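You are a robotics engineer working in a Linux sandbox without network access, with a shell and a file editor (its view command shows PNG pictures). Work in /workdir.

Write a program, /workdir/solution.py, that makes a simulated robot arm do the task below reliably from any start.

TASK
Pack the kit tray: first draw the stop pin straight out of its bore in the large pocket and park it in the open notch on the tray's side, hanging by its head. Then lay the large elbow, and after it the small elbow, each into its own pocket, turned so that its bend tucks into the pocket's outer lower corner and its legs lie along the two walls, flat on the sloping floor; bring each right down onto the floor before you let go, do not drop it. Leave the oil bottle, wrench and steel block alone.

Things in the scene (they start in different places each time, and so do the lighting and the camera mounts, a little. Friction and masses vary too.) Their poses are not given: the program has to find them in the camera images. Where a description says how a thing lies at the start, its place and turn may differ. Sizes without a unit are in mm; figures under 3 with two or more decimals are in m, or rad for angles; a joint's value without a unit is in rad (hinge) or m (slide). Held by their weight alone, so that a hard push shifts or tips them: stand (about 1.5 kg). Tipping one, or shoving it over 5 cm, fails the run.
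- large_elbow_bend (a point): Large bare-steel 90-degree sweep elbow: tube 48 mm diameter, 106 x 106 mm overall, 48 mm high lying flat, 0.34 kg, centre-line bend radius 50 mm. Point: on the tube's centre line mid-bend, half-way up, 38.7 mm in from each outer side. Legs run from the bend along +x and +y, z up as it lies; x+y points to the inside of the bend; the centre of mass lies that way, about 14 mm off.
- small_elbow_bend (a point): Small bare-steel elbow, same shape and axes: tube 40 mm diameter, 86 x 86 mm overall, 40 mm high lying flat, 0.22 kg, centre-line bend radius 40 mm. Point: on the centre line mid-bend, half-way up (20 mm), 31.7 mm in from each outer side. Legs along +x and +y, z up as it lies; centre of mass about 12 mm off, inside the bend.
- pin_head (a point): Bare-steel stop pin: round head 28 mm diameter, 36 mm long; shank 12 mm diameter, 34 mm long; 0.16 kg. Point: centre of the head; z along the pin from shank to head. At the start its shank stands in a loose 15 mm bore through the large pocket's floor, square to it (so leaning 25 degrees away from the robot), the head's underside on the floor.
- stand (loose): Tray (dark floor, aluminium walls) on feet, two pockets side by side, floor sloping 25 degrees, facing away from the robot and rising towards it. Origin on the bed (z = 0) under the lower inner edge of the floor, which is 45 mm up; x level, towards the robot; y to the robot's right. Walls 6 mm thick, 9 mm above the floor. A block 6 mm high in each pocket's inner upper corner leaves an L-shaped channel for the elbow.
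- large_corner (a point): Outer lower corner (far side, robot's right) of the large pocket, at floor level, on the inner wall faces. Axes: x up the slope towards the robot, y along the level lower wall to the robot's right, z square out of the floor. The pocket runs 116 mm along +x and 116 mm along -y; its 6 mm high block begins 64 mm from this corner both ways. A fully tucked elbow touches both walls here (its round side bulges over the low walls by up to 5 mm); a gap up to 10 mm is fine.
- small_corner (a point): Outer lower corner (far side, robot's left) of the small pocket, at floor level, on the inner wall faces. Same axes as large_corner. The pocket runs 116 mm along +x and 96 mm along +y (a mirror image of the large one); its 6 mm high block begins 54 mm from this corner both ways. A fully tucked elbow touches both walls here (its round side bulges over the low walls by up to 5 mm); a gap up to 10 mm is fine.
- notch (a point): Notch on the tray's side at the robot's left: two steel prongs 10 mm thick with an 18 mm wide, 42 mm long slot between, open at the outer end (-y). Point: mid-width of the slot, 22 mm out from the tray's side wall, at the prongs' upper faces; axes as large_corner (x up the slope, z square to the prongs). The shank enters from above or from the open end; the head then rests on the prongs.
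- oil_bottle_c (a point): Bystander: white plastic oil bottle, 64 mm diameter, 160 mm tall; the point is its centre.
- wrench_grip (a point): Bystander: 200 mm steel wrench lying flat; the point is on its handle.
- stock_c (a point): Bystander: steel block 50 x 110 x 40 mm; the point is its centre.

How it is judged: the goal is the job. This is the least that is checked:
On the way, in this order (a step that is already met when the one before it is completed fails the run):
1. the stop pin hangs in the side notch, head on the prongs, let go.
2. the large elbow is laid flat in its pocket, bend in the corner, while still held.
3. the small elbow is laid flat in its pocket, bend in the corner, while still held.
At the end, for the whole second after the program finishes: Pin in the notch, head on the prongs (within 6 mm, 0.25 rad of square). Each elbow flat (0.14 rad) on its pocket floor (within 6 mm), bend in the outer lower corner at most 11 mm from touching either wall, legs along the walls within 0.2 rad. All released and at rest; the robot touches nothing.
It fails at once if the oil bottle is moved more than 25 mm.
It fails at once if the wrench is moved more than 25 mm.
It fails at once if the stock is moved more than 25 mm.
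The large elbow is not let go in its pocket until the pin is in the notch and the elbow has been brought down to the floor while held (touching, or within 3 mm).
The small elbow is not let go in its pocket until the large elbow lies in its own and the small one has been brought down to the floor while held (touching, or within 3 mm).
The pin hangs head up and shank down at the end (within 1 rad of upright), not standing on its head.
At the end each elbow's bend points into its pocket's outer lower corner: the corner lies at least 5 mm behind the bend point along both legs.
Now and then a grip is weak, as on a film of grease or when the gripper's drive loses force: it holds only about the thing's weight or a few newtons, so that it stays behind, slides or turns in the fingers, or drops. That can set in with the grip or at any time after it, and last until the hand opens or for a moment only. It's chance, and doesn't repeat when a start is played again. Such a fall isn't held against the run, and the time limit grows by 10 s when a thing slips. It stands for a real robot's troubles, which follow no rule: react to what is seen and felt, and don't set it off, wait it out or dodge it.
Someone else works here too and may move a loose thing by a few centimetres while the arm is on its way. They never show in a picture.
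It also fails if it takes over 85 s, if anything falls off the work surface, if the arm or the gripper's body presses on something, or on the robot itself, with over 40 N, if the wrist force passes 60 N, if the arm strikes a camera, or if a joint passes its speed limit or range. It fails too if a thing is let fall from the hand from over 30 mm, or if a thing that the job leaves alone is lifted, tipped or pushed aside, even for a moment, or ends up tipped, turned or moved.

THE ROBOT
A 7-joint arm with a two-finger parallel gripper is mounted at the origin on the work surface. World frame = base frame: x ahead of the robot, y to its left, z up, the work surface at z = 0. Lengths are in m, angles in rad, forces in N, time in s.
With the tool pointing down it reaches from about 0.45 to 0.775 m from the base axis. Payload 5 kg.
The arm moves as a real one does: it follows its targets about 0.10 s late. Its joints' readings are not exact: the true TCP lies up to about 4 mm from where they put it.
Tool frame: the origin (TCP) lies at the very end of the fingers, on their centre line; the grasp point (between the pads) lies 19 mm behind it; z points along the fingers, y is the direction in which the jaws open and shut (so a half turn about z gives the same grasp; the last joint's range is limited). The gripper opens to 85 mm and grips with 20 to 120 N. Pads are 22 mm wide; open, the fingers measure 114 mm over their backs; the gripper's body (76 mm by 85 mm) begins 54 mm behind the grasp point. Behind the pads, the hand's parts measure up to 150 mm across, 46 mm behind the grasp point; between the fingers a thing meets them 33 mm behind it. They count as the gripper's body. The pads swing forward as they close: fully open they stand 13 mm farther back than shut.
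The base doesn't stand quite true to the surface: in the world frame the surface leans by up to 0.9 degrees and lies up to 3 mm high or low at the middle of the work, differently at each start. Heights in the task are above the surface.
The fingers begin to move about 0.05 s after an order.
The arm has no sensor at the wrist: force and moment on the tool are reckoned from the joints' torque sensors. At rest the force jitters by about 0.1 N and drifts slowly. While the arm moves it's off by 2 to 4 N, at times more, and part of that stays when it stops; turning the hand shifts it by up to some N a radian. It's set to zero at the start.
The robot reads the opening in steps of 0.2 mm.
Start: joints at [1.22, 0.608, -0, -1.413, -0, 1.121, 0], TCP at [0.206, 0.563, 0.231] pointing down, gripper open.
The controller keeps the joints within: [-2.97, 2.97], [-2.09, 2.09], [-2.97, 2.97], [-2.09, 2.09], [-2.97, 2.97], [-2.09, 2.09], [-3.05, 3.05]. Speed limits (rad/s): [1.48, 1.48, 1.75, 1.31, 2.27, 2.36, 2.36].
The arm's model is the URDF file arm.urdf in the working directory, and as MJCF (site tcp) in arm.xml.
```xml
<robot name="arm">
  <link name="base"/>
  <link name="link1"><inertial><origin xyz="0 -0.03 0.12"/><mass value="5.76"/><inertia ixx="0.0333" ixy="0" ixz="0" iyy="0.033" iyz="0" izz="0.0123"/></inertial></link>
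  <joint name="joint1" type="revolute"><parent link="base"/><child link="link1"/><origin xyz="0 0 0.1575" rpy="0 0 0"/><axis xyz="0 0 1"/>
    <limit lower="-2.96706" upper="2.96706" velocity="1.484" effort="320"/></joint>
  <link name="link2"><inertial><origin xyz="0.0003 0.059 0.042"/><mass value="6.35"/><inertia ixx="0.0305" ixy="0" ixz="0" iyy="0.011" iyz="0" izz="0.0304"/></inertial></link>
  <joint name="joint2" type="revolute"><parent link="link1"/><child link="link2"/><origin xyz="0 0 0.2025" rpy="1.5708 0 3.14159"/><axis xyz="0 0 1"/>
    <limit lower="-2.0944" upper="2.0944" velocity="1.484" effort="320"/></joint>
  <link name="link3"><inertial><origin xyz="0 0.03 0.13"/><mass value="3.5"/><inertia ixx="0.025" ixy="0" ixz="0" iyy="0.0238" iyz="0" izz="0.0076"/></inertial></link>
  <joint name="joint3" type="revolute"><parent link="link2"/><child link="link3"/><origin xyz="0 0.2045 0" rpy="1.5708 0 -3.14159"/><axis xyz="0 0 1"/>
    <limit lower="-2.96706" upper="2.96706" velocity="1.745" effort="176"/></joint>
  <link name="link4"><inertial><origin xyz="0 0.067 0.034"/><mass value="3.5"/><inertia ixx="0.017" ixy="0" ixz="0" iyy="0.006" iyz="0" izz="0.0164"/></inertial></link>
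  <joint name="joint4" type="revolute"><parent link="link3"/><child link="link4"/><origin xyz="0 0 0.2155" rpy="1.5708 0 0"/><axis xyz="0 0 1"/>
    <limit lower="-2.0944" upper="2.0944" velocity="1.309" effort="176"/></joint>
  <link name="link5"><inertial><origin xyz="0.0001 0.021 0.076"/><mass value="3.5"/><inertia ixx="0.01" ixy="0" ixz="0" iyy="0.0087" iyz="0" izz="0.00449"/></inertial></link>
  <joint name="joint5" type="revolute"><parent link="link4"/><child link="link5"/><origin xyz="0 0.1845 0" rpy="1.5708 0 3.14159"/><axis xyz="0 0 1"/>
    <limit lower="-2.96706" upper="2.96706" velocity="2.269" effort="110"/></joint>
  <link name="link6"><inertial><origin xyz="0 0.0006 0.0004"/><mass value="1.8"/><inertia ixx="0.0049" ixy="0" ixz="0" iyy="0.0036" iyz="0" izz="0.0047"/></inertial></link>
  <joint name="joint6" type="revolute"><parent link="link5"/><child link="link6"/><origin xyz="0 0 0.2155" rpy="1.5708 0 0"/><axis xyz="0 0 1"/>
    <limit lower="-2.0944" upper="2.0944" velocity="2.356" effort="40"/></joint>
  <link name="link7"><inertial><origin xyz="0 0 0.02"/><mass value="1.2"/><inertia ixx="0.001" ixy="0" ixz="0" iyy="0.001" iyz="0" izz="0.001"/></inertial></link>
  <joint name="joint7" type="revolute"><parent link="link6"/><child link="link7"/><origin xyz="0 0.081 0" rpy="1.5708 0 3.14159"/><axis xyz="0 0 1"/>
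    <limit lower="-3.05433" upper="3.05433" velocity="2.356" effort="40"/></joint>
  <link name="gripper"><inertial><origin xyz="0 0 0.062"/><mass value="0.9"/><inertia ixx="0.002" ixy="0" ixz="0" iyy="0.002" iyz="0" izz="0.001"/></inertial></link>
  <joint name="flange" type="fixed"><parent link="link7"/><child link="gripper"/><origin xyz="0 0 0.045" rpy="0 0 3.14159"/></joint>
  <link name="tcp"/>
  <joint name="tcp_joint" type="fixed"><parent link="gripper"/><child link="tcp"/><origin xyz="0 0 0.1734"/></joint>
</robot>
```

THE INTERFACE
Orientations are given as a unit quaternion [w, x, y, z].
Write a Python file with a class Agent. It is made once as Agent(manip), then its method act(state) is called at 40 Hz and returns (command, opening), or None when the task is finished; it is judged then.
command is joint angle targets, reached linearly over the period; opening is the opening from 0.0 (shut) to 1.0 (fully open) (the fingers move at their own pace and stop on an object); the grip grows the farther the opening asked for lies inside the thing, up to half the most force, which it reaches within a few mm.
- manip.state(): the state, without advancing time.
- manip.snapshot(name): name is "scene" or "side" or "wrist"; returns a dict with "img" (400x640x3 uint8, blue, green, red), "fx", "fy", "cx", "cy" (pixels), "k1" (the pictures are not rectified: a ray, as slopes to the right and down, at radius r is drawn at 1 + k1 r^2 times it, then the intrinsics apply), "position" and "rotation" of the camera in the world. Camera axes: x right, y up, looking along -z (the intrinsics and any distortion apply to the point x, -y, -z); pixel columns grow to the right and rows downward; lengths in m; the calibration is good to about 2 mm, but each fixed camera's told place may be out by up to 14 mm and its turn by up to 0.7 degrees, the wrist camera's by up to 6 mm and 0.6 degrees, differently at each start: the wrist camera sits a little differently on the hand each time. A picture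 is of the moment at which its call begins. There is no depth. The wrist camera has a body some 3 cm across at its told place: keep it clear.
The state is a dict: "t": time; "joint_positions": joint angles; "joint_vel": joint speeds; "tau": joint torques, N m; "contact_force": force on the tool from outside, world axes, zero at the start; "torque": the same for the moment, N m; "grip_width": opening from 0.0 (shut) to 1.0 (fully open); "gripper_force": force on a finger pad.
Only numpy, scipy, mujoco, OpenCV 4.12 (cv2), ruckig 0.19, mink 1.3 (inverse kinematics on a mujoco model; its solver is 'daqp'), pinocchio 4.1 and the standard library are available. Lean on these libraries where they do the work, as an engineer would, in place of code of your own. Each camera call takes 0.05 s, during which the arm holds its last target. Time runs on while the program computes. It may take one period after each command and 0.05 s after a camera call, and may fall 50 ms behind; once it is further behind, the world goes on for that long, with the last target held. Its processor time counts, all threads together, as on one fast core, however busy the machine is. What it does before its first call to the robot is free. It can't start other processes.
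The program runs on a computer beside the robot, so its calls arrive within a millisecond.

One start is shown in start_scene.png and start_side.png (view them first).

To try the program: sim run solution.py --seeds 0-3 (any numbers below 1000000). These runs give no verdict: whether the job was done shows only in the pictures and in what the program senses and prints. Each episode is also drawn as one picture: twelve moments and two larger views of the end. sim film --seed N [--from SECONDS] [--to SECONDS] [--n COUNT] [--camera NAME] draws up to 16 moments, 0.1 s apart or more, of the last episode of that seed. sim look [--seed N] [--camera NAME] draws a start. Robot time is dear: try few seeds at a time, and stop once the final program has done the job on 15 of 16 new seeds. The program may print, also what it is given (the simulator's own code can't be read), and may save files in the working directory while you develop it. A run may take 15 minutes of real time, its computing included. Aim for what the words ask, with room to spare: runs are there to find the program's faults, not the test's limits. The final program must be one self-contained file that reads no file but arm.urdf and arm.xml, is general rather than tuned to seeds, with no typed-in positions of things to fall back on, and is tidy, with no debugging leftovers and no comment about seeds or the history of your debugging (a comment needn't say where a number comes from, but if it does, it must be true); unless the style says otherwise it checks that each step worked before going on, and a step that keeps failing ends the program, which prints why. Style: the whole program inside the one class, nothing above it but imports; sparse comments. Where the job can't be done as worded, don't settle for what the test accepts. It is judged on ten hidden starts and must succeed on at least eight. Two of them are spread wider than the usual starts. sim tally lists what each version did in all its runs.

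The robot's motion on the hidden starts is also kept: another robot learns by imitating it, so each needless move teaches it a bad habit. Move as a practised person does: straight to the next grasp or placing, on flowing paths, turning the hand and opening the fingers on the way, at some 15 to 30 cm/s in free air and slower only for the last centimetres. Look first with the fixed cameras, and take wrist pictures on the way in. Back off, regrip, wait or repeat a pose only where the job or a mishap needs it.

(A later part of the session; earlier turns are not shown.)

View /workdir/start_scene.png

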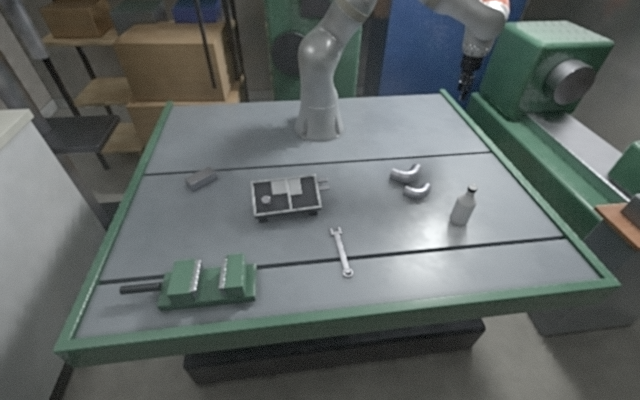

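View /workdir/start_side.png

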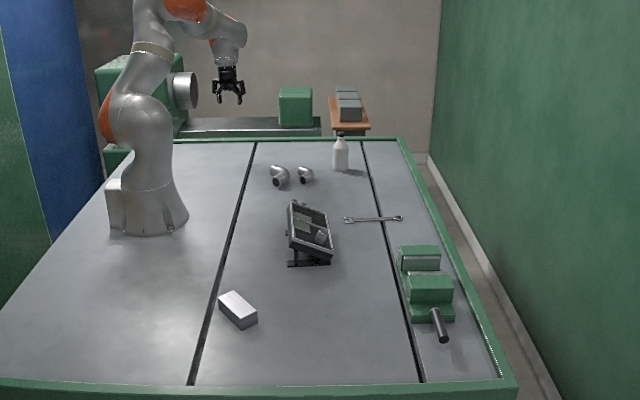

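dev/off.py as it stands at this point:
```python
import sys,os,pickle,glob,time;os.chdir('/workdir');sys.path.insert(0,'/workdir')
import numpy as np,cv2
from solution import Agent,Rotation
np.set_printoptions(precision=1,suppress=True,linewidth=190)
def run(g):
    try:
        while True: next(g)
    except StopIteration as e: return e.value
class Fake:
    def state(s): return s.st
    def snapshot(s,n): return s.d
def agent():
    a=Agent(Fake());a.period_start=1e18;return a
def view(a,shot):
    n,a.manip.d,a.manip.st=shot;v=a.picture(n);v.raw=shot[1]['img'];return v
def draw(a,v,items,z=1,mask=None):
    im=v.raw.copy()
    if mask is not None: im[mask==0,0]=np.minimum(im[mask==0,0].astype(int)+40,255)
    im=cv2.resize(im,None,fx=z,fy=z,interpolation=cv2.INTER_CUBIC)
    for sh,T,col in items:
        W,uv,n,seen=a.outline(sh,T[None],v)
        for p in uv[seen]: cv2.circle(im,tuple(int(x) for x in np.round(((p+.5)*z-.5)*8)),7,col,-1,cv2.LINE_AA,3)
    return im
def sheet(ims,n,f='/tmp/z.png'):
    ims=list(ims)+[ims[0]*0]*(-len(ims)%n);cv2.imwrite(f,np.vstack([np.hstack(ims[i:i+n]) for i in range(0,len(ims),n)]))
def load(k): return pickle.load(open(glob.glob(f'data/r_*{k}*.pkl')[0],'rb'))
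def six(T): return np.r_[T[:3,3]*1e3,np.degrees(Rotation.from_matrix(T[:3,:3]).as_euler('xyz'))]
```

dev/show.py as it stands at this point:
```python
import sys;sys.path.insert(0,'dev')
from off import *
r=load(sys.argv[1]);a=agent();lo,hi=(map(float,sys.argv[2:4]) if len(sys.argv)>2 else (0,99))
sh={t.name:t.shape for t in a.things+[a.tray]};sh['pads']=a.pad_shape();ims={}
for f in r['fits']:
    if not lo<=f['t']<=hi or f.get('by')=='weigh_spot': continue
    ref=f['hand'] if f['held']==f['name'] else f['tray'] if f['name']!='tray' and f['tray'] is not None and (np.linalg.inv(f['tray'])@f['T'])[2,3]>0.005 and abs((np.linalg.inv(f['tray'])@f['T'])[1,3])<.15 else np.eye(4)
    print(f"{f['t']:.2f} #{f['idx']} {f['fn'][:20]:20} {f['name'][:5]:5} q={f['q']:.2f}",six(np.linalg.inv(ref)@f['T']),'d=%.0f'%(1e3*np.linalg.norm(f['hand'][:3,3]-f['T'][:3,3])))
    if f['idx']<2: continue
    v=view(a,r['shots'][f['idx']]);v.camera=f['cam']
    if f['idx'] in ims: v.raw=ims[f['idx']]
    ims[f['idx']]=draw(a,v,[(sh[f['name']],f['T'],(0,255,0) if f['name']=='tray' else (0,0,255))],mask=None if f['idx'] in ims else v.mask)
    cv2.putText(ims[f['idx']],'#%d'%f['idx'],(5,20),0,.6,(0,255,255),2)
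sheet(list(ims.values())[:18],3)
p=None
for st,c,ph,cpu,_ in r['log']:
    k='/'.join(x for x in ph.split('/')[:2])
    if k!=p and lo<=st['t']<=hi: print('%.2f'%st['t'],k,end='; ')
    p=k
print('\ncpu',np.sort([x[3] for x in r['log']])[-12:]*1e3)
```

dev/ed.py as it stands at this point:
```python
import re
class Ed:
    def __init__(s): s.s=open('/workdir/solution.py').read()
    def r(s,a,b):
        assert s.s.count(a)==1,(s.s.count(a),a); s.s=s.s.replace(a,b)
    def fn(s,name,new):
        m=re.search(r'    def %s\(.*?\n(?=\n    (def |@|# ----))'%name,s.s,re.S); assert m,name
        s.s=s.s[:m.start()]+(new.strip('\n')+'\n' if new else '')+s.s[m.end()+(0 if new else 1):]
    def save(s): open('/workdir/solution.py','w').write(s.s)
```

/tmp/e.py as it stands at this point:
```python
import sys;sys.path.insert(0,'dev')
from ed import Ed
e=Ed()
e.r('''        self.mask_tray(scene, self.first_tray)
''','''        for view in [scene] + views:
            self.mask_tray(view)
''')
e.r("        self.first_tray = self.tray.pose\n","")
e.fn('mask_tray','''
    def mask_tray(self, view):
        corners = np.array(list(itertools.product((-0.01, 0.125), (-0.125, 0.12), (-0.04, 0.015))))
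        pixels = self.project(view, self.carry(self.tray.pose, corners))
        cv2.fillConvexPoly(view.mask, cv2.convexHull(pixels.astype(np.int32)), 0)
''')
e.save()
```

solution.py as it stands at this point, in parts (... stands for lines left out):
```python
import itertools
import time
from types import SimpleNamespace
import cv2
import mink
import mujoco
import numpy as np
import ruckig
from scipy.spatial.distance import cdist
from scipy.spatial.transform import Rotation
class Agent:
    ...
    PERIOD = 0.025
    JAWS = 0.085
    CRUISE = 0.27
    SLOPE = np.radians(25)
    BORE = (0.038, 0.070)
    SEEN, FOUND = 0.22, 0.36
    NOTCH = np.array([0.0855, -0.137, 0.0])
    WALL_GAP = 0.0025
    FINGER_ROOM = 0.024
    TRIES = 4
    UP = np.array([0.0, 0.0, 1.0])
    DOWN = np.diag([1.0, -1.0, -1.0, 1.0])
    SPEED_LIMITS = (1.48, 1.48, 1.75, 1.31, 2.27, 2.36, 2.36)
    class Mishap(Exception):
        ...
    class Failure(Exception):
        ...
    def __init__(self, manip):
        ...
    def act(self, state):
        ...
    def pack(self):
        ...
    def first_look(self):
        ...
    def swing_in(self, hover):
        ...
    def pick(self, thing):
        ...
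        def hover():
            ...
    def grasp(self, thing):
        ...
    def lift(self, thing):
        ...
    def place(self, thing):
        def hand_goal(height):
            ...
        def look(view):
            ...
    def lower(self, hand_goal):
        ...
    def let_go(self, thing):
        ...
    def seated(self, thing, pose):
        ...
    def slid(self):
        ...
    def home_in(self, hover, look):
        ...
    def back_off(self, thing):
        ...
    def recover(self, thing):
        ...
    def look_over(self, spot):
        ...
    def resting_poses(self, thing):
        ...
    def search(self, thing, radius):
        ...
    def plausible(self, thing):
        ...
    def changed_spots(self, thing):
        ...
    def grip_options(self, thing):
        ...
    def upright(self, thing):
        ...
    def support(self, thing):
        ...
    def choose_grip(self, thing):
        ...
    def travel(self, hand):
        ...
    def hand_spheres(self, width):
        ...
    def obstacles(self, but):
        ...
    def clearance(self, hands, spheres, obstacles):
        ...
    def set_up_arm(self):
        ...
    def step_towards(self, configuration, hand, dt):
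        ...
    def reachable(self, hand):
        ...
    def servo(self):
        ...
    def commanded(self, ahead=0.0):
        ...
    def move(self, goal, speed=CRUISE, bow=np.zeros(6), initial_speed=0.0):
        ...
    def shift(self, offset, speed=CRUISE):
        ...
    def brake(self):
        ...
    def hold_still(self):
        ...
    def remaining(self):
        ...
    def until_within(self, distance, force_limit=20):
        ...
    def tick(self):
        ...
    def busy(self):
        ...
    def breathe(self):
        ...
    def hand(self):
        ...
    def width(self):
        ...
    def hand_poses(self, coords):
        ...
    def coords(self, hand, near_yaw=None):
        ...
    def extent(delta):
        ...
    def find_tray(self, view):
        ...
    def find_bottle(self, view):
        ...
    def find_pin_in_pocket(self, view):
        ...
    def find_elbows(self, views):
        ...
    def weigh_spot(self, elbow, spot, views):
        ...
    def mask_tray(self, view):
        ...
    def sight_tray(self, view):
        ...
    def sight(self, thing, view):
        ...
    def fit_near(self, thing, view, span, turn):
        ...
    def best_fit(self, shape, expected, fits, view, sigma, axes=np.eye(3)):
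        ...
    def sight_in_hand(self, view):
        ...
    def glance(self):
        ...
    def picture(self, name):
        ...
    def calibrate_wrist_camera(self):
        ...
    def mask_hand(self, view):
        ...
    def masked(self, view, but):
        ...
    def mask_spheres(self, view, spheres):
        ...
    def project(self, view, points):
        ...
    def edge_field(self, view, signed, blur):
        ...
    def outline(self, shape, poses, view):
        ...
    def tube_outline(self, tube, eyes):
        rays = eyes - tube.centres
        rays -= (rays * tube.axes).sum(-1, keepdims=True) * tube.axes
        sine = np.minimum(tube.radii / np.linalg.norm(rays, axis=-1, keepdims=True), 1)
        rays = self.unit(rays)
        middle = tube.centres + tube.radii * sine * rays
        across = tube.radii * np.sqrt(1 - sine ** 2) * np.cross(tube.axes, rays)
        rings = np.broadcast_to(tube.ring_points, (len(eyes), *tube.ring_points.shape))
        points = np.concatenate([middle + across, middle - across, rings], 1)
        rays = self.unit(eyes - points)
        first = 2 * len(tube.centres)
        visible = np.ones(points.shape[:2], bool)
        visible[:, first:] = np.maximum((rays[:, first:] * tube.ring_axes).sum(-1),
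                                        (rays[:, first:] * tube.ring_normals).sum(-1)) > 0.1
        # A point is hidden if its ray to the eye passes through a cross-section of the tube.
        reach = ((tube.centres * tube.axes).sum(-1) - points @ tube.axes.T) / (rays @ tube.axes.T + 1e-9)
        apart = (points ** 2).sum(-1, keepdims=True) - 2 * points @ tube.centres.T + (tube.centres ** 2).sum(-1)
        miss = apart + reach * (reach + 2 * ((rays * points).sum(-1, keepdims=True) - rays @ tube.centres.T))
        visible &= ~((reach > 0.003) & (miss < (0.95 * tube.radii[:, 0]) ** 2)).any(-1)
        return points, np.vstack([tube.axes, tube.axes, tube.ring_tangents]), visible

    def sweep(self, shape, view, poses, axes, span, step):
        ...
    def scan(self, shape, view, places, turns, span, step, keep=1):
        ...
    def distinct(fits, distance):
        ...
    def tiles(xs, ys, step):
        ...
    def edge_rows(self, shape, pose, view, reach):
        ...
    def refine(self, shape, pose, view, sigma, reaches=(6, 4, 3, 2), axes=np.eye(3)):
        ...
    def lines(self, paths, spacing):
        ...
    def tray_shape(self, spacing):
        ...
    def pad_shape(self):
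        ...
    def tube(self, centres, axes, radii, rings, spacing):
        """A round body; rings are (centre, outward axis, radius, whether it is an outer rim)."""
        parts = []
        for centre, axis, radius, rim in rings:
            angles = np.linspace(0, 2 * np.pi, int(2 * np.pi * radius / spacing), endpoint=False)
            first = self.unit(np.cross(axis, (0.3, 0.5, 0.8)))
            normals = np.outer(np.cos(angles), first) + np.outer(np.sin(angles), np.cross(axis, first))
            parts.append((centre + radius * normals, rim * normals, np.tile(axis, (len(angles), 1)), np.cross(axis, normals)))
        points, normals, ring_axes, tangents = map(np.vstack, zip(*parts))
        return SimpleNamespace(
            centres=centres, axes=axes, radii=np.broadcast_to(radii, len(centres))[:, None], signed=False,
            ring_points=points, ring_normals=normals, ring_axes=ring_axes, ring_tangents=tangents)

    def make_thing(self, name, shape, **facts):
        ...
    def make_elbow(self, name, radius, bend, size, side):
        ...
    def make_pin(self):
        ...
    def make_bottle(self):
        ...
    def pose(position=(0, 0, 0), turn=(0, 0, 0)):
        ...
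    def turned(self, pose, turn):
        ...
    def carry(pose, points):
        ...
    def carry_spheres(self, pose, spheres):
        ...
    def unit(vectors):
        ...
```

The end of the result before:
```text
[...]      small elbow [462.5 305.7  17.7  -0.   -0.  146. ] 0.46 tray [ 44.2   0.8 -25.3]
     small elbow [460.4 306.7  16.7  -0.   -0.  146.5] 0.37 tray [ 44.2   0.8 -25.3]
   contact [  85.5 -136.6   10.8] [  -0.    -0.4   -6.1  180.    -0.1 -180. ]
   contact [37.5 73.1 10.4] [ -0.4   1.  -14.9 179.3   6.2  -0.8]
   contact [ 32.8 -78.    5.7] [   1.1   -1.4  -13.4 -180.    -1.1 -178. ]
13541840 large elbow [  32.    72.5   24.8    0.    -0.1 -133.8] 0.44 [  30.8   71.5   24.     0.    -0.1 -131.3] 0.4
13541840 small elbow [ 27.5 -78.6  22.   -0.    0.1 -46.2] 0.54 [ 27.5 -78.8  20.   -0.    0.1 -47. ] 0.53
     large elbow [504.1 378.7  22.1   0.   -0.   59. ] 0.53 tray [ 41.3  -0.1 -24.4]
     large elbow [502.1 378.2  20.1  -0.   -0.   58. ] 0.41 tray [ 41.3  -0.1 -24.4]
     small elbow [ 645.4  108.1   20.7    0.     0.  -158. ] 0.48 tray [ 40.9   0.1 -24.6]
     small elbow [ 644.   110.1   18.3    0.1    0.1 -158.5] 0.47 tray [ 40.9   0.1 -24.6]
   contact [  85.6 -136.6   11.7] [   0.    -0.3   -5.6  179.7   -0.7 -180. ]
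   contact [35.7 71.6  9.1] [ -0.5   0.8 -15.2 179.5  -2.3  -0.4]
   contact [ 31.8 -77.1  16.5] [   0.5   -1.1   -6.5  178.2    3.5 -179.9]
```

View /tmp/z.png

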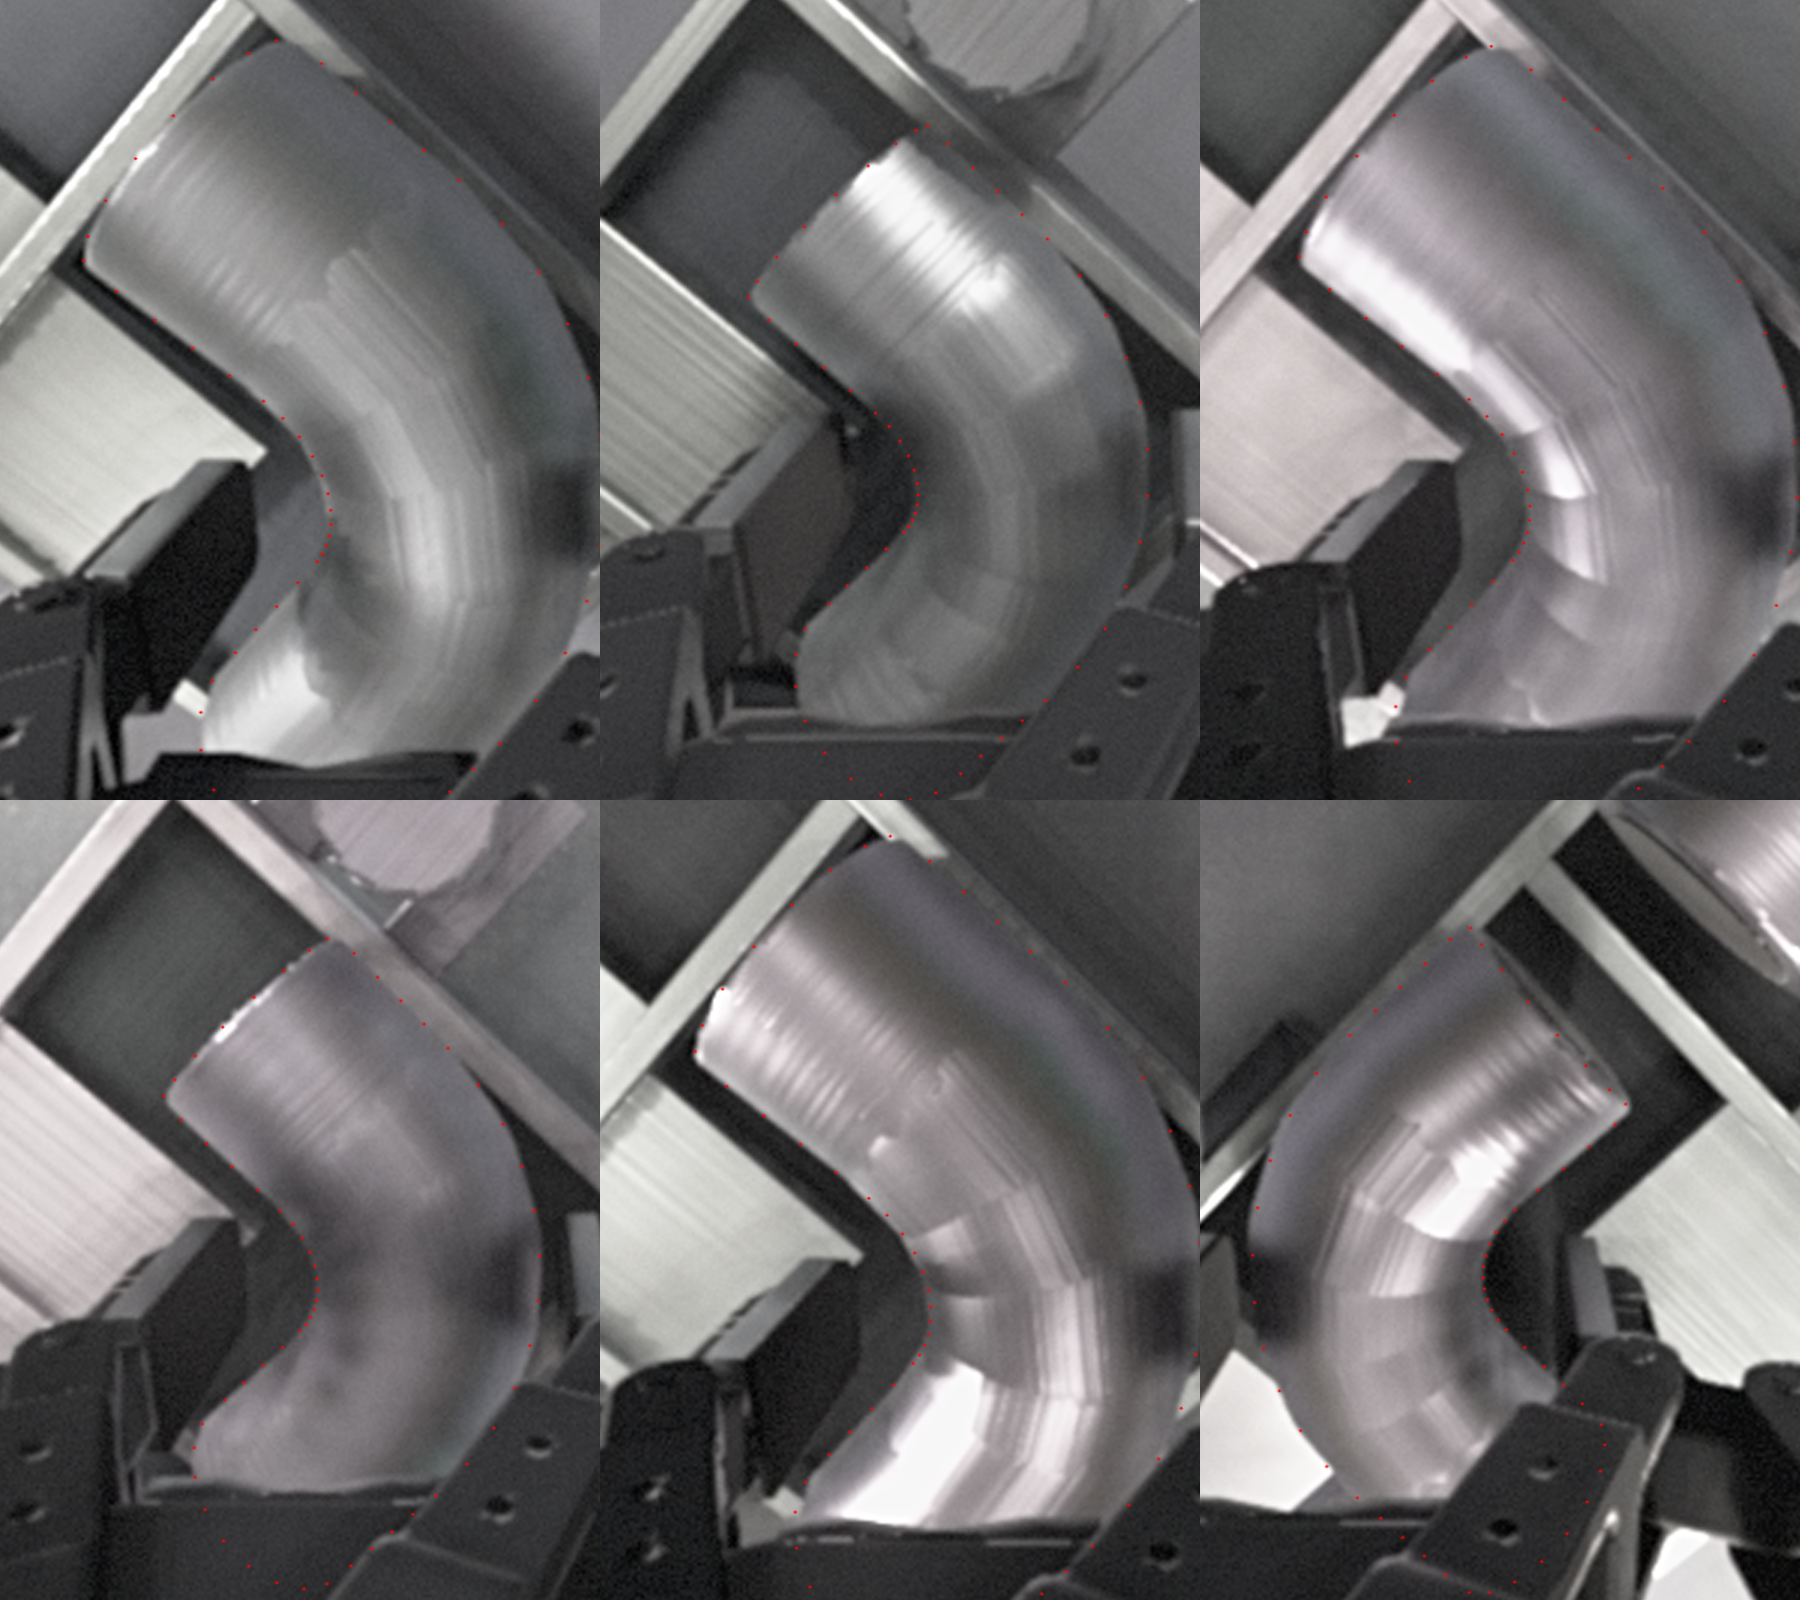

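```bash
cd /workdir; cat > dev/dips.py <<'E'
import sys;sys.path.insert(0,'dev')
from off import *
for f in sorted(glob.glob('data/r_*'),key=os.path.getmtime)[-int(sys.argv[1]):]:
    r=pickle.load(open(f,'rb'));a=agent();L=r['log'];print(f)
    last=-9;t0=0
    for i,(st,c,ph,_,tray) in enumerate(L[1:],1):
        if 'grasp' in ph: t0=st['t']
        if c is not None and c[1]==0 and 'grasp' not in ph and st['t']>t0+.1 and (st['gripper_force']<50 or abs(st['grip_width']-L[i-1][0]['grip_width'])>.006) and st['t']>last+1.5:
            last=st['t'];print('   dip %.2f (+%.2f)'%(st['t'],st['t']-t0),ph[:16],[int(x[0]['gripper_force']) for x in L[i-1:i+12]],[round(x[0]['grip_width']*85,1) for x in L[i-1:i+12:2]])
        if ph.endswith('let_go') and not L[i-1][2].endswith('let_go'):
            a.state=st;n=[n for n in r['inhand'] if r['shots'][n[0]][2]['t']<st['t']][-1];print('   contact %.1f'%st['t'],n[1][:5],six(np.linalg.inv(tray)@a.hand()@n[3]),'in hand',six(n[3]))
E
python dev/dips.py 8 | sed 's/np.float64//g'; python dev/show.py 13628291 33 63 | grep -v "^[0-9.]* #[0-9]* best.*tray" | awk 'NR<12|| /pick/'; sim film --seed 2 --from 34 --to 50 --n 12
```

```text
data/r_13711524.pkl
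   dip 6.00 (+0.58) place/home_in/un [58, 47, 21, 14, 13, 12, 61, 61, 61, 61, 61, 61, 61] [26.1, 27.0, 27.2, 25.7, 25.7, 25.7, 25.7]
   contact 8.9 pin [  85.5 -137.    15.5   -0.     0.     0. ] in hand [   1.9   -0.7    0.5  179.4   -6.1 -180. ]
   contact 15.2 large [  35.8   73.1   23.1   -0.    -0.  -135. ] in hand [  0.3   0.9 -16.6 179.9   0.   -0.1]
   contact 22.8 small [ 30.9 -78.1  20.9  -0.    0.  -45. ] in hand [ -0.6   0.9 -12.5 179.7  -1.7  -1. ]
data/r_13647507.pkl
   dip 6.60 (+1.25) place/home_in/un [58, 48, 24, 15, 15, 14, 62, 61, 61, 61, 61, 61, 61] [25.9, 27.0, 27.2, 25.7, 25.7, 25.7, 25.7]
   contact 9.6 pin [  85.3 -137.4   14.8   -0.1    0.3    0. ] in hand [   0.4   -1.     2.8 -179.6    2.1 -180. ]
   contact 15.6 large [  35.8   73.1   22.3   -0.    -0.  -135. ] in hand [ -0.5   0.9 -15.3 179.9  -0.2  -0.4]
   contact 23.6 small [ 30.9 -78.1  20.1  -0.    0.  -45. ] in hand [ -0.5   0.5 -12.9 179.7  -1.9  -1.7]
data/r_13541840.pkl
   contact 8.3 pin [  85.5 -137.    17.2    0.     0.    -0. ] in hand [   0.    -0.3   -5.6  179.7   -0.7 -180. ]
   contact 16.7 large [  35.8   73.1   24.3   -0.    -0.  -135. ] in hand [ -0.5   0.8 -15.2 179.5  -2.3  -0.4]
   dip 20.57 (+0.47) place/home_in/un [53, 25, 17, 44, 60, 60, 60, 60, 60, 60, 60, 60, 60] [40.4, 41.5, 39.7, 39.7, 39.7, 39.7, 39.7]
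   contact 27.4 small [ 30.8 -78.   22.9  -0.    0.  -45. ] in hand [   0.5   -1.1   -6.5  178.2    3.5 -179.9]
data/r_13587115.pkl
   contact 8.1 pin [  85.5 -137.    18.    -0.     0.    -0. ] in hand [  0.5  -0.5  -5.3 179.8   0.5 180. ]
   contact 16.3 large [  35.8   73.1   23.4   -0.    -0.  -135. ] in hand [  -0.8    1.2  -16.9 -179.9    0.2    0.1]
   contact 22.6 small [ 30.9 -78.1  20.1  -0.    0.  -45. ] in hand [  -0.6   -1.2  -12.4 -180.    -0.1 -179.8]
data/r_13610574.pkl
   contact 7.9 pin [  85.4 -137.    18.9    0.     0.    -0. ] in hand [   0.9   -0.2   -6.6 -179.8    1.5 -180. ]
   contact 16.5 large [  35.8   73.1   22.8   -0.    -0.  -135. ] in hand [   0.9   -1.8  -17.5 -179.9   -0.   179.6]
   contact 24.2 small [ 30.9 -78.1  20.   -0.   -0.  -45. ] in hand [   0.3   -1.5  -12.1  179.8    0.3 -179.3]
data/r_13346041.pkl
   contact 8.2 pin [  85.5 -137.    17.8   -0.     0.    -0. ] in hand [   0.4   -0.4   -3.6  179.7    8.2 -180. ]
   contact 14.9 large [  35.8   73.1   23.7    0.    -0.  -135. ] in hand [   0.2    1.   -16.1 -179.9   -8.4   -0. ]
   dip 20.38 (+0.73) place/home_in/un [53, 27, 20, 51, 60, 60, 60, 60, 59, 59, 59, 59, 59] [40.4, 41.5, 40.0, 40.0, 40.0, 40.0, 40.0]
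data/r_13628291.pkl
   contact 8.0 pin [  85.5 -137.    17.3   -0.     0.     0. ] in hand [  -0.1   -0.3   -3.9  179.3    8.6 -180. ]
   contact 31.0 large [  45.7   72.5   26.8   -1.4   -1.  -134.5] in hand [   4.5    1.2   -0.  -177.8   17.7    2.8]
   dip 34.62 (+0.27) pick/lift/until_ [53, 20, 9, 7, 1, 1, 2, 0, 0, 0, 0, 0, 0] [40.4, 41.9, 38.7, 33.0, 25.1, 30.9, 38.2]
   contact 60.5 small [ 30.9 -78.1  18.1  -0.    0.  -45. ] in hand [  -1.    -1.5  -12.   180.    -0.  -179.7]
data/r_13905246.pkl
   contact 7.9 pin [  85.5 -137.    16.9   -0.     0.    -0. ] in hand [  -0.    -0.4   -6.1  180.    -0.1 -180. ]
   contact 14.1 large [  35.8   73.1   25.3   -0.    -0.  -135. ] in hand [ -0.4   1.  -14.9 179.3   6.2  -0.8]
   contact 21.1 small [ 30.9 -78.1  19.1  -0.    0.  -45. ] in hand [   1.1   -1.4  -13.4 -180.    -1.1 -178. ]
33.08 #31 best 14 36 22 39 19  small q=0.39 [656.6 205.1  19.4   0.   -0.2 156.1] d=196
33.42 #32 best 37 21 25 23 14  small q=0.37 [654.7 205.9  20.1   0.   -0.2 156.9] d=83
34.67 #33 sight_in_hand        small q=0.28 [  -0.2   -1.3   -9.8 -180.     8.6 -179.9] d=10
34.67 #33 best 36 31 27 28 32  small q=0.36 [  -0.5   -1.3   -8.   179.9    8.2 -179.5] d=8
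35.65 #34 best 22 23 22 24 21  small q=0.22 [654.7 206.1  20.   -0.   -0.  164.2] d=91
35.70 #34 best 12 18 16 18 22  small q=0.22 [601.6 168.4  19.9  -0.    0.   -0.2] d=110
35.70 #34 best 10 14 10 10 13  small q=0.14 [623.2 270.3  20.2   0.   -0.  -18.2] d=115
35.73 #34 best 16 16 14 14 11  small q=0.16 [604.8 258.1  19.6   0.    0.   74.4] d=115
35.75 #34 best 18 14 16 18 17  small q=0.18 [685.7 178.5  19.7  -0.    0.  105. ] d=102
35.77 #34 best 20 18 20 18 19  small q=0.20 [653.8 139.7  20.1  -0.    0.  -26.4] d=113
35.80 #34 best 18 20 17 16 14  small q=0.18 [614.8 181.   20.1  -0.    0.  -30.2] d=101
33.50 pick/until_within; 34.12 pick/grasp; 34.38 pick/lift; 34.75 place/travel; 34.77 place/home_in; 34.80 back_off; 35.42 recover/search; 35.85 recover/look_over; 36.67 recover/search; 37.73 recover/changed_spots; 38.50 recover/look_over; 40.12 recover/search; 40.98 pick/choose_grip; 41.00 pick/home_in; 43.40 pick/until_within; 44.02 pick/grasp; 44.62 back_off; 45.48 recover/search; 46.10 recover/look_over; 46.92 recover/search; 48.25 pick/travel; 48.27 pick/home_in; 50.00 pick/until_within; 50.62 pick/grasp; 51.23 back_off; 52.10 recover/search; 52.67 recover/look_over; 53.72 recover/search; 55.04 pick/travel; 55.07 pick/home_in; 56.22 pick/until_within; 56.84 pick/grasp; 57.09 pick/lift; 57.47 place/travel; 57.49 place/home_in; 59.07 place/lower; 60.49 place/let_go; 60.64 place/until_within; 60.92 place/glance; 60.94 place/sight; 61.04 ; 
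picture: /workdir/pics/part_0_2.png
```

```bash
cd /workdir; mkdir -p data/b1; cp data/r_* data/b1/; cat > dev/mkb.py <<'E'
import sys;sys.path.insert(0,'dev')
from off import *
moved={'13628291':9.8,'13541840':1.5,'13905246':9.1};cases=[]
for fn in sorted(glob.glob('data/b1/*')):
    r=pickle.load(open(fn,'rb'));k=fn[-12:-4];a=agent();a.mount_fix=r['fix'];L=r['log']
    gr=[st['t'] for i,(st,c,ph,_,_) in enumerate(L[1:]) if ph.endswith('lift/until_within/tick') and L[i][2].endswith('grasp')]
    rel=[i+1 for i,x in enumerate(L[1:]) if x[2].endswith('let_go') and not L[i][2].endswith('let_go')]
    for j,e in ((1,a.large),(2,a.small)):
        F=[f for f in r['fits'] if f['name']==e.name and f.get('by')=='fit_near' and f['t']<gr[j]];T=F[-1]['T']
        for i,s in enumerate(r['shots']):
            t=s[2]['t']
            if s[0]!='wrist' or t>gr[j] or (j==1 and t<moved.get(k,0)+.1): continue
            v=view(a,s);uv=a.outline(e.shape,T[None],v)[1][0].astype(int);ok=(uv>0).all(1)&(uv<(640,400)).all(1);ok[ok]=v.mask[uv[ok,1],uv[ok,0]]>0
            d=np.linalg.norm(v.camera[:3,3]-T[:3,3])
            if ok.mean()>.7 and (d<.3 or i<6): cases.append(dict(k=k,i=i,shot=s,fix=r['fix'],name=e.name,T=T,kind='near' if d<.3 else 'far'))
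    for j,e in enumerate((a.pin,a.large,a.small)):
        N=[n for n in r['inhand'] if n[1]==e.name];G=N[0][2]
        dips=[st['t'] for st,c,ph,_,_ in L if c is not None and c[1]==0 and st['t']>gr[j]+.1 and st['gripper_force']<40 and st['t']<gr[j]+2]
        for n in N[:5]:
            s=r['shots'][n[0]];T=G
            if dips and s[2]['t']>dips[0]:
                if k=='13628291': continue
                dz={'13711524':4,'13647507':5.5,'13541840':8.5,'13346041':5}[k];T=a.pose((0,0,dz*1e-3))@G
            cases.append(dict(k=k,i=n[0],shot=s,fix=r['fix'],name=e.name,T=T,G=G,kind='hand' if T is G else 'slip'))
pickle.dump(cases,open('data/cases.pkl','wb'));print(len(cases))
E
python dev/mkb.py
cat > dev/bench.py <<'E'
import sys;sys.path.insert(0,'dev')
from off import *
from types import SimpleNamespace as NS
C=pickle.load(open('data/cases.pkl','rb'))
def bench(A,verbose=False):
    a=A(Fake());a.period_start=1e18;res={};rng=np.random.default_rng(0)
    for c in C:
        a.mount_fix=c['fix'];v=view(a,c['shot']);e=next(t for t in a.things if t.name==c['name'])
        for t in a.things:t.pose=None
        def err(P,Q): return np.linalg.norm(P[:3,3]-Q[:3,3])*1e3,np.degrees(Rotation.from_matrix(P[:3,:3].T@Q[:3,:3]).magnitude())
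        Q=[];rf=A.refine
        def R(*x,**k): T,q=rf(a,*x,**k);Q.append((T,q));return T,q
        kind=c['kind']+('_pin' if e is a.pin else '')
        if c['kind'] in('near','far'):
            T,q=a.refine(e.shape,c['T'],v,(.005,.005,.002,.005,.005,.1));T,q=a.refine(e.shape,T,v,(.005,.005,.002,.005,.005,.1))
            e.pose=a.pose((*rng.uniform(-.025,.025,2),0))@a.turned(c['T'],(0,0,rng.uniform(-.3,.3)));a.refine=R
            if c['kind']=='near': P,_=run(a.fit_near(e,v,.055,.6))
            else: _,P=run(a.weigh_spot(e,e.pose,[v]));run(a.weigh_spot(a.small if e is a.large else a.large,e.pose,[v]));Q=[(x,qq) for x,qq in Q]
            n=len(Q)//2 if c['kind']=='far' else len(Q);tol=(4,4) if c['kind']=='near' else (9,8)
        else:
            a.held=e;a.as_grasped=a.in_hand=c['G'];a.faltered=c['kind']=='slip'
            T,q=a.refine(e.shape,v.hand@c['T'],v,(.002,.0005,.002,.01,.04,.01),axes=v.hand[:3,:3]);T=v.hand@c['T'];a.refine=R
            run(a.sight_in_hand(v));P=v.hand@a.in_hand;n=len(Q);tol=(3.5,5) if c['kind']=='hand' else (4.5,10)
        del a.refine
        bad=lambda X:any(x>y for x,y in zip(err(X,T),tol))
        qf=max([qq for i,(X,qq) in enumerate(Q) if i>=n or any(x>1.6*y for x,y in zip(err(X,T),tol))]+[.01])
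        res.setdefault(kind,[]).append((bad(P),q,qf,*err(P,T)))
        if verbose and (bad(P) or q<1.1*qf or c['kind']=='slip'): print(kind,c['k'],c['i'],c['name'],bad(P),'%.2f %.2f'%(q,qf),six(np.linalg.inv(v.hand)@P) if 'G' in c else six(P)-six(T))
    for k,x in sorted(res.items()):
        x=np.array(x);r=x[:,1]/x[:,2];print('  %-9s n=%d bad=%d qtrue p5 %.2f med %.2f | qfalse p95 %.2f | ratio min %.2f p10 %.2f med %.2f | err %.1f %.1f'%(k,len(x),x[:,0].sum(),np.percentile(x[:,1],5),np.median(x[:,1]),np.percentile(x[:,2],95),r.min(),np.percentile(r,10),np.median(r),*np.median(x[:,3:],0)))
if __name__=='__main__': bench(Agent,len(sys.argv)>1)
E
time python dev/bench.py
```

```text
165
  far       n=54 bad=12 qtrue p5 0.30 med 0.46 | qfalse p95 0.40 | ratio min 0.78 p10 1.02 med 1.50 | err 4.5 1.6
  hand      n=44 bad=6 qtrue p5 0.25 med 0.42 | qfalse p95 0.46 | ratio min 0.50 p10 0.88 med 1.17 | err 0.9 0.5
  hand_pin  n=21 bad=0 qtrue p5 0.37 med 0.47 | qfalse p95 0.40 | ratio min 1.08 p10 1.13 med 1.33 | err 0.5 0.3
  near      n=33 bad=5 qtrue p5 0.29 med 0.43 | qfalse p95 0.34 | ratio min 1.20 p10 1.41 med 1.63 | err 0.5 0.1
  slip      n=8 bad=3 qtrue p5 0.33 med 0.39 | qfalse p95 0.46 | ratio min 0.71 p10 0.75 med 0.94 | err 4.2 5.1
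  slip_pin  n=5 bad=0 qtrue p5 0.26 med 0.34 | qfalse p95 0.40 | ratio min 0.67 p10 0.77 med 1.26 | err 2.1 5.9

real	0m7.641s
user	0m29.086s
sys	0m0.350s
```

```bash
cd /workdir; export OPENBLAS_NUM_THREADS=1; cat > /tmp/e.py <<'E'
import sys;sys.path.insert(0,'dev')
from ed import Ed
e=Ed()
e.r('''        visible[:, first:] = np.maximum((rays[:, first:] * tube.ring_axes).sum(-1),
                                        (rays[:, first:] * tube.ring_normals).sum(-1)) > 0.1
''','''        facing = (rays[:, first:] * tube.ring_axes).sum(-1)
        visible[:, first:] = np.maximum(facing, (rays[:, first:] * tube.ring_normals).sum(-1)) > 0.1
''')
e.r('''        return points, np.vstack([tube.axes, tube.axes, tube.ring_tangents]), visible''','''        sides = np.broadcast_to(np.vstack([tube.axes, -tube.axes]), points[:, :first].shape)
        return points, np.concatenate([sides, np.sign(facing)[..., None] * tube.ring_tangents], 1), visible''')
e.r("np.tile(axis, (len(angles), 1)), np.cross(axis, normals)))","np.tile(axis, (len(angles), 1)),\n                          (1 if rim else -1) * np.cross(axis, normals)))")
e.save()
E
python /tmp/e.py
cat > dev/var.py <<'E'
import sys;sys.path.insert(0,'dev')
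from bench import *
from multiprocessing import Pool
P0=dict(hp=3.,hpf=3.,c=.02,ko=1.,tw=3,eps=.02,n=20,sp=.31,tol=1.,ch=1.,wide=0.,cm=.03)
def make(**kw):
  P=NS(**{**P0,**kw})
  class V(Agent):
    def picture(s,n):
        v=super().picture(n);im=v.image*np.float32([1,P.ch,P.ch])
        v.detail=im-cv2.GaussianBlur(im,(0,0),P.hp) if P.hp else im
        v.fd=im-cv2.GaussianBlur(im,(0,0),P.hpf) if P.hpf else im;return v
    def make_elbow(self, name, radius, bend, size, side):
        t=super().make_elbow(name,radius,bend,size,side);arc=np.pi/4*bend
        along = np.r_[-1, np.linspace(-0.94, 0.94, P.n), 1] * (arc + size - radius - bend - 0.0004)
        angle = np.clip(along, -arc, arc) / bend
        axes = np.c_[np.cos(angle), np.sin(angle), 0 * angle]
        centres = bend * np.c_[np.sin(angle), 1 - np.cos(angle), 0 * angle] + (along - angle * bend)[:, None] * axes
        rings = [(centres[end], outward * axes[end], share * radius, share >.9) for end, outward in ((0, -1), (-1, 1)) for share in (.98, 0.8)]
        t.shape=self.tube(centres[1:-1], axes[1:-1], radius-.0002, rings, P.sp*radius);return t
    def edge_field(self, view, signed, blur):
        if signed: return super().edge_field(view,signed,blur)
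        if (signed, blur) not in view.fields:
            image=view.fd
            gx, gy = cv2.Sobel(image, -1, 1, 0, scale=1 / 8), cv2.Sobel(image, -1, 0, 1, scale=1 / 8)
            xx, yy, xy = (cv2.transform(a * b, np.ones((1, 3))) for a, b in ((gx, gx), (gy, gy), (gx, gy)))
            parts, size = (xx - yy, 2 * xy), xx + yy + P.eps ** 2
            mask = view.mask.astype(np.float32)
            parts = [mask * cv2.GaussianBlur(part / size, (0, 0), blur) for part in parts]
            view.fields[signed, blur] = cv2.merge(parts + [mask])
        return view.fields[signed, blur]
    def edge_rows(self, shape, pose, view, reach):
        if shape.signed: return super().edge_rows(shape,pose,view,reach)
        world, pixels, normals, visible = (part[0] for part in self.outline(shape, pose[None], view))
        u, v = np.round(pixels).astype(int).T
        usable = visible & (u > 3) & (u < 636) & (v > 3) & (v < 396)
        usable[usable] = view.mask[v[usable], u[usable]] > 0
        world, pixels, normals = world[usable], pixels[usable], normals[usable]
        if not len(world): return np.zeros((0, 8))
        lines = pixels[:, None] + np.arange(-reach - 1.5, reach + 9)[:, None] * normals[:, None]
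        aside = (normals[:, ::-1] * (1, -1))[:, None]
        profiles = np.mean([cv2.remap(view.detail, (lines + k * aside).astype(np.float32), None, cv2.INTER_LINEAR,borderMode=cv2.BORDER_REPLICATE) for k in 1.5*(np.arange(P.tw)-(P.tw-1)/2)], 0)
        slope = np.linalg.norm(np.diff(profiles, axis=1), axis=-1);m=2*reach+1
        before, at, after = slope[:, :m], slope[:, 1:m+1], slope[:, 2:m+2]
        out=np.mean([slope[:,k:k+m]**2 for k in range(4,10)],0)
        w=at**2/(at**2+P.c**2+P.ko*out)
        offsets = np.arange(-reach, reach + 1)
        merit = at/(at+np.sqrt(P.cm**2+P.ko*out)) * (at >= before) * (at > after) * np.exp(-(offsets / reach) ** 2)
        best = np.arange(len(world)), merit.argmax(1)
        before, at, after = before[best], at[best], after[best]
        offset = offsets[best[1]] + np.clip(0.5 * (before - after) / (before - 2 * at + after - 1e-9), -0.5, 0.5)
        weight = (merit[best] > 0) * w[best]
        motion = ((self.project(view, world + 1e-4 * np.eye(3)[:, None]) - pixels) * normals).sum(-1).T / 1e-4
        return np.c_[motion, np.cross(world - pose[:3, 3], motion), offset, weight]
  return V
import io,contextlib
def go(kw):
    o=io.StringIO()
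    with contextlib.redirect_stdout(o): print(kw);bench(make(**kw),kw.pop('v',0))
    return o.getvalue()
if __name__=='__main__':
    for o in Pool(4).map(go,eval(sys.argv[1])): print(o,end='')
E
python dev/var.py "[dict(hp=0,hpf=0,ko=0),dict(ko=0,c=.012,eps=.012),dict(ko=4,c=.012,eps=.012),dict(ko=4,c=.012,eps=.012,n=26,sp=.16,tw=5),dict(ko=10,c=.008,eps=.012,n=26,sp=.16,tw=5,cm=.015),dict(hp=0,ko=4,c=.012,eps=.012,n=26,sp=.16,tw=5),dict(hp=2,hpf=2,ko=4,c=.008,eps=.008,n=26,sp=.16,tw=5,cm=.015),dict(ko=4,c=.012,eps=.012,n=26,sp=.16,tw=5,ch=.3)]"
```

```text
{'hp': 0, 'hpf': 0, 'ko': 0}
  far       n=54 bad=10 qtrue p5 0.30 med 0.45 | qfalse p95 0.40 | ratio min 0.84 p10 1.01 med 1.49 | err 4.7 1.8
  hand      n=44 bad=8 qtrue p5 0.26 med 0.42 | qfalse p95 0.44 | ratio min 0.54 p10 0.84 med 1.31 | err 1.0 0.5
  hand_pin  n=21 bad=0 qtrue p5 0.37 med 0.47 | qfalse p95 0.40 | ratio min 1.08 p10 1.13 med 1.33 | err 0.5 0.3
  near      n=33 bad=4 qtrue p5 0.27 med 0.45 | qfalse p95 0.35 | ratio min 1.27 p10 1.37 med 1.70 | err 0.3 0.1
  slip      n=8 bad=4 qtrue p5 0.34 med 0.39 | qfalse p95 0.45 | ratio min 0.79 p10 0.87 med 0.98 | err 4.5 2.9
  slip_pin  n=5 bad=0 qtrue p5 0.26 med 0.34 | qfalse p95 0.40 | ratio min 0.67 p10 0.77 med 1.26 | err 2.1 5.9
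{'ko': 0, 'c': 0.012, 'eps': 0.012}
  far       n=54 bad=4 qtrue p5 0.34 med 0.52 | qfalse p95 0.41 | ratio min 1.00 p10 1.15 med 1.50 | err 1.8 0.3
  hand      n=44 bad=8 qtrue p5 0.25 med 0.44 | qfalse p95 0.46 | ratio min 0.37 p10 0.87 med 1.16 | err 1.1 0.4
  hand_pin  n=21 bad=0 qtrue p5 0.40 med 0.49 | qfalse p95 0.46 | ratio min 1.03 p10 1.04 med 1.21 | err 0.5 0.3
  near      n=33 bad=1 qtrue p5 0.34 med 0.46 | qfalse p95 0.38 | ratio min 1.24 p10 1.37 med 1.51 | err 0.5 0.1
  slip      n=8 bad=6 qtrue p5 0.32 med 0.44 | qfalse p95 0.48 | ratio min 0.65 p10 0.77 med 1.04 | err 4.8 5.4
  slip_pin  n=5 bad=0 qtrue p5 0.33 med 0.34 | qfalse p95 0.43 | ratio min 0.77 p10 0.87 med 1.07 | err 2.9 4.8
{'ko': 4, 'c': 0.012, 'eps': 0.012}
  far       n=54 bad=6 qtrue p5 0.23 med 0.38 | qfalse p95 0.30 | ratio min 0.87 p10 0.99 med 1.51 | err 1.7 0.3
  hand      n=44 bad=8 qtrue p5 0.17 med 0.32 | qfalse p95 0.33 | ratio min 0.37 p10 0.82 med 1.32 | err 1.1 0.4
  hand_pin  n=21 bad=0 qtrue p5 0.26 med 0.34 | qfalse p95 0.32 | ratio min 0.91 p10 1.01 med 1.23 | err 0.4 0.2
  near      n=33 bad=2 qtrue p5 0.22 med 0.33 | qfalse p95 0.27 | ratio min 1.12 p10 1.32 med 1.78 | err 0.6 0.1
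  slip      n=8 bad=5 qtrue p5 0.23 med 0.27 | qfalse p95 0.39 | ratio min 0.75 p10 0.75 med 1.12 | err 5.3 4.0
  slip_pin  n=5 bad=1 qtrue p5 0.16 med 0.28 | qfalse p95 0.31 | ratio min 0.57 p10 0.63 med 1.00 | err 3.1 4.6
{'ko': 4, 'c': 0.012, 'eps': 0.012, 'n': 26, 'sp': 0.16, 'tw': 5}
  far       n=54 bad=4 qtrue p5 0.27 med 0.41 | qfalse p95 0.36 | ratio min 0.90 p10 1.15 med 1.59 | err 1.1 0.2
  hand      n=44 bad=10 qtrue p5 0.17 med 0.38 | qfalse p95 0.43 | ratio min 0.44 p10 0.68 med 1.18 | err 1.1 0.5
  hand_pin  n=21 bad=0 qtrue p5 0.28 med 0.35 | qfalse p95 0.37 | ratio min 0.92 p10 1.00 med 1.27 | err 0.5 0.2
  near      n=33 bad=1 qtrue p5 0.25 med 0.37 | qfalse p95 0.27 | ratio min 1.20 p10 1.39 med 1.96 | err 0.3 0.1
  slip      n=8 bad=6 qtrue p5 0.24 med 0.29 | qfalse p95 0.43 | ratio min 0.74 p10 0.75 med 0.92 | err 5.5 5.1
  slip_pin  n=5 bad=0 qtrue p5 0.18 med 0.29 | qfalse p95 0.31 | ratio min 0.56 p10 0.69 med 1.04 | err 3.1 4.7
{'ko': 10, 'c': 0.008, 'eps': 0.012, 'n': 26, 'sp': 0.16, 'tw': 5, 'cm': 0.015}
  far       n=54 bad=5 qtrue p5 0.23 med 0.34 | qfalse p95 0.30 | ratio min 0.87 p10 1.04 med 1.50 | err 2.5 0.5
  hand      n=44 bad=8 qtrue p5 0.14 med 0.31 | qfalse p95 0.39 | ratio min 0.43 p10 0.63 med 1.08 | err 1.0 0.4
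  hand_pin  n=21 bad=1 qtrue p5 0.19 med 0.28 | qfalse p95 0.31 | ratio min 0.73 p10 0.85 med 1.16 | err 0.6 0.2
  near      n=33 bad=3 qtrue p5 0.20 med 0.29 | qfalse p95 0.22 | ratio min 1.18 p10 1.33 med 1.87 | err 0.4 0.2
  slip      n=8 bad=6 qtrue p5 0.18 med 0.25 | qfalse p95 0.37 | ratio min 0.71 p10 0.72 med 0.83 | err 6.1 5.4
  slip_pin  n=5 bad=1 qtrue p5 0.14 med 0.25 | qfalse p95 0.27 | ratio min 0.68 p10 0.70 med 0.95 | err 3.1 4.5
{'hp': 0, 'ko': 4, 'c': 0.012, 'eps': 0.012, 'n': 26, 'sp': 0.16, 'tw': 5}
  far       n=54 bad=4 qtrue p5 0.25 med 0.38 | qfalse p95 0.36 | ratio min 0.87 p10 1.02 med 1.48 | err 1.3 0.2
  hand      n=44 bad=6 qtrue p5 0.20 med 0.41 | qfalse p95 0.46 | ratio min 0.40 p10 0.75 med 1.23 | err 1.3 0.5
  hand_pin  n=21 bad=0 qtrue p5 0.29 med 0.36 | qfalse p95 0.33 | ratio min 1.05 p10 1.18 med 1.68 | err 0.5 0.3
  near      n=33 bad=2 qtrue p5 0.26 med 0.38 | qfalse p95 0.29 | ratio min 1.13 p10 1.45 med 1.91 | err 0.2 0.1
  slip      n=8 bad=6 qtrue p5 0.27 med 0.34 | qfalse p95 0.48 | ratio min 0.70 p10 0.79 med 0.96 | err 5.5 3.7
  slip_pin  n=5 bad=1 qtrue p5 0.17 med 0.26 | qfalse p95 0.33 | ratio min 0.43 p10 0.64 med 1.34 | err 2.7 5.0
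{'hp': 2, 'hpf': 2, 'ko': 4, 'c': 0.008, 'eps': 0.008, 'n': 26, 'sp': 0.16, 'tw': 5, 'cm': 0.015}
  far       n=54 bad=6 qtrue p5 0.29 med 0.43 | qfalse p95 0.37 | ratio min 0.87 p10 1.14 med 1.60 | err 1.3 0.3
  hand      n=44 bad=9 qtrue p5 0.18 med 0.39 | qfalse p95 0.45 | ratio min 0.45 p10 0.69 med 1.14 | err 1.2 0.5
  hand_pin  n=21 bad=3 qtrue p5 0.29 med 0.36 | qfalse p95 0.39 | ratio min 0.83 p10 0.97 med 1.32 | err 0.5 0.3
  near      n=33 bad=2 qtrue p5 0.27 med 0.38 | qfalse p95 0.26 | ratio min 1.15 p10 1.40 med 1.81 | err 0.5 0.2
  slip      n=8 bad=5 qtrue p5 0.25 med 0.32 | qfalse p95 0.42 | ratio min 0.65 p10 0.72 med 0.90 | err 6.1 6.4
  slip_pin  n=5 bad=1 qtrue p5 0.20 med 0.30 | qfalse p95 0.37 | ratio min 0.59 p10 0.71 med 0.92 | err 3.8 4.6
{'ko': 4, 'c': 0.012, 'eps': 0.012, 'n': 26, 'sp': 0.16, 'tw': 5, 'ch': 0.3}
  far       n=54 bad=4 qtrue p5 0.27 med 0.41 | qfalse p95 0.35 | ratio min 0.90 p10 1.15 med 1.58 | err 1.2 0.2
  hand      n=44 bad=11 qtrue p5 0.17 med 0.38 | qfalse p95 0.44 | ratio min 0.44 p10 0.68 med 1.17 | err 1.3 0.5
  hand_pin  n=21 bad=0 qtrue p5 0.28 med 0.35 | qfalse p95 0.36 | ratio min 0.97 p10 1.00 med 1.25 | err 0.5 0.2
  near      n=33 bad=1 qtrue p5 0.25 med 0.36 | qfalse p95 0.26 | ratio min 1.18 p10 1.40 med 1.91 | err 0.3 0.1
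  slip      n=8 bad=7 qtrue p5 0.25 med 0.29 | qfalse p95 0.44 | ratio min 0.68 p10 0.73 med 0.91 | err 6.1 6.4
  slip_pin  n=5 bad=0 qtrue p5 0.18 med 0.29 | qfalse p95 0.31 | ratio min 0.55 p10 0.69 med 1.00 | err 3.1 4.5
```

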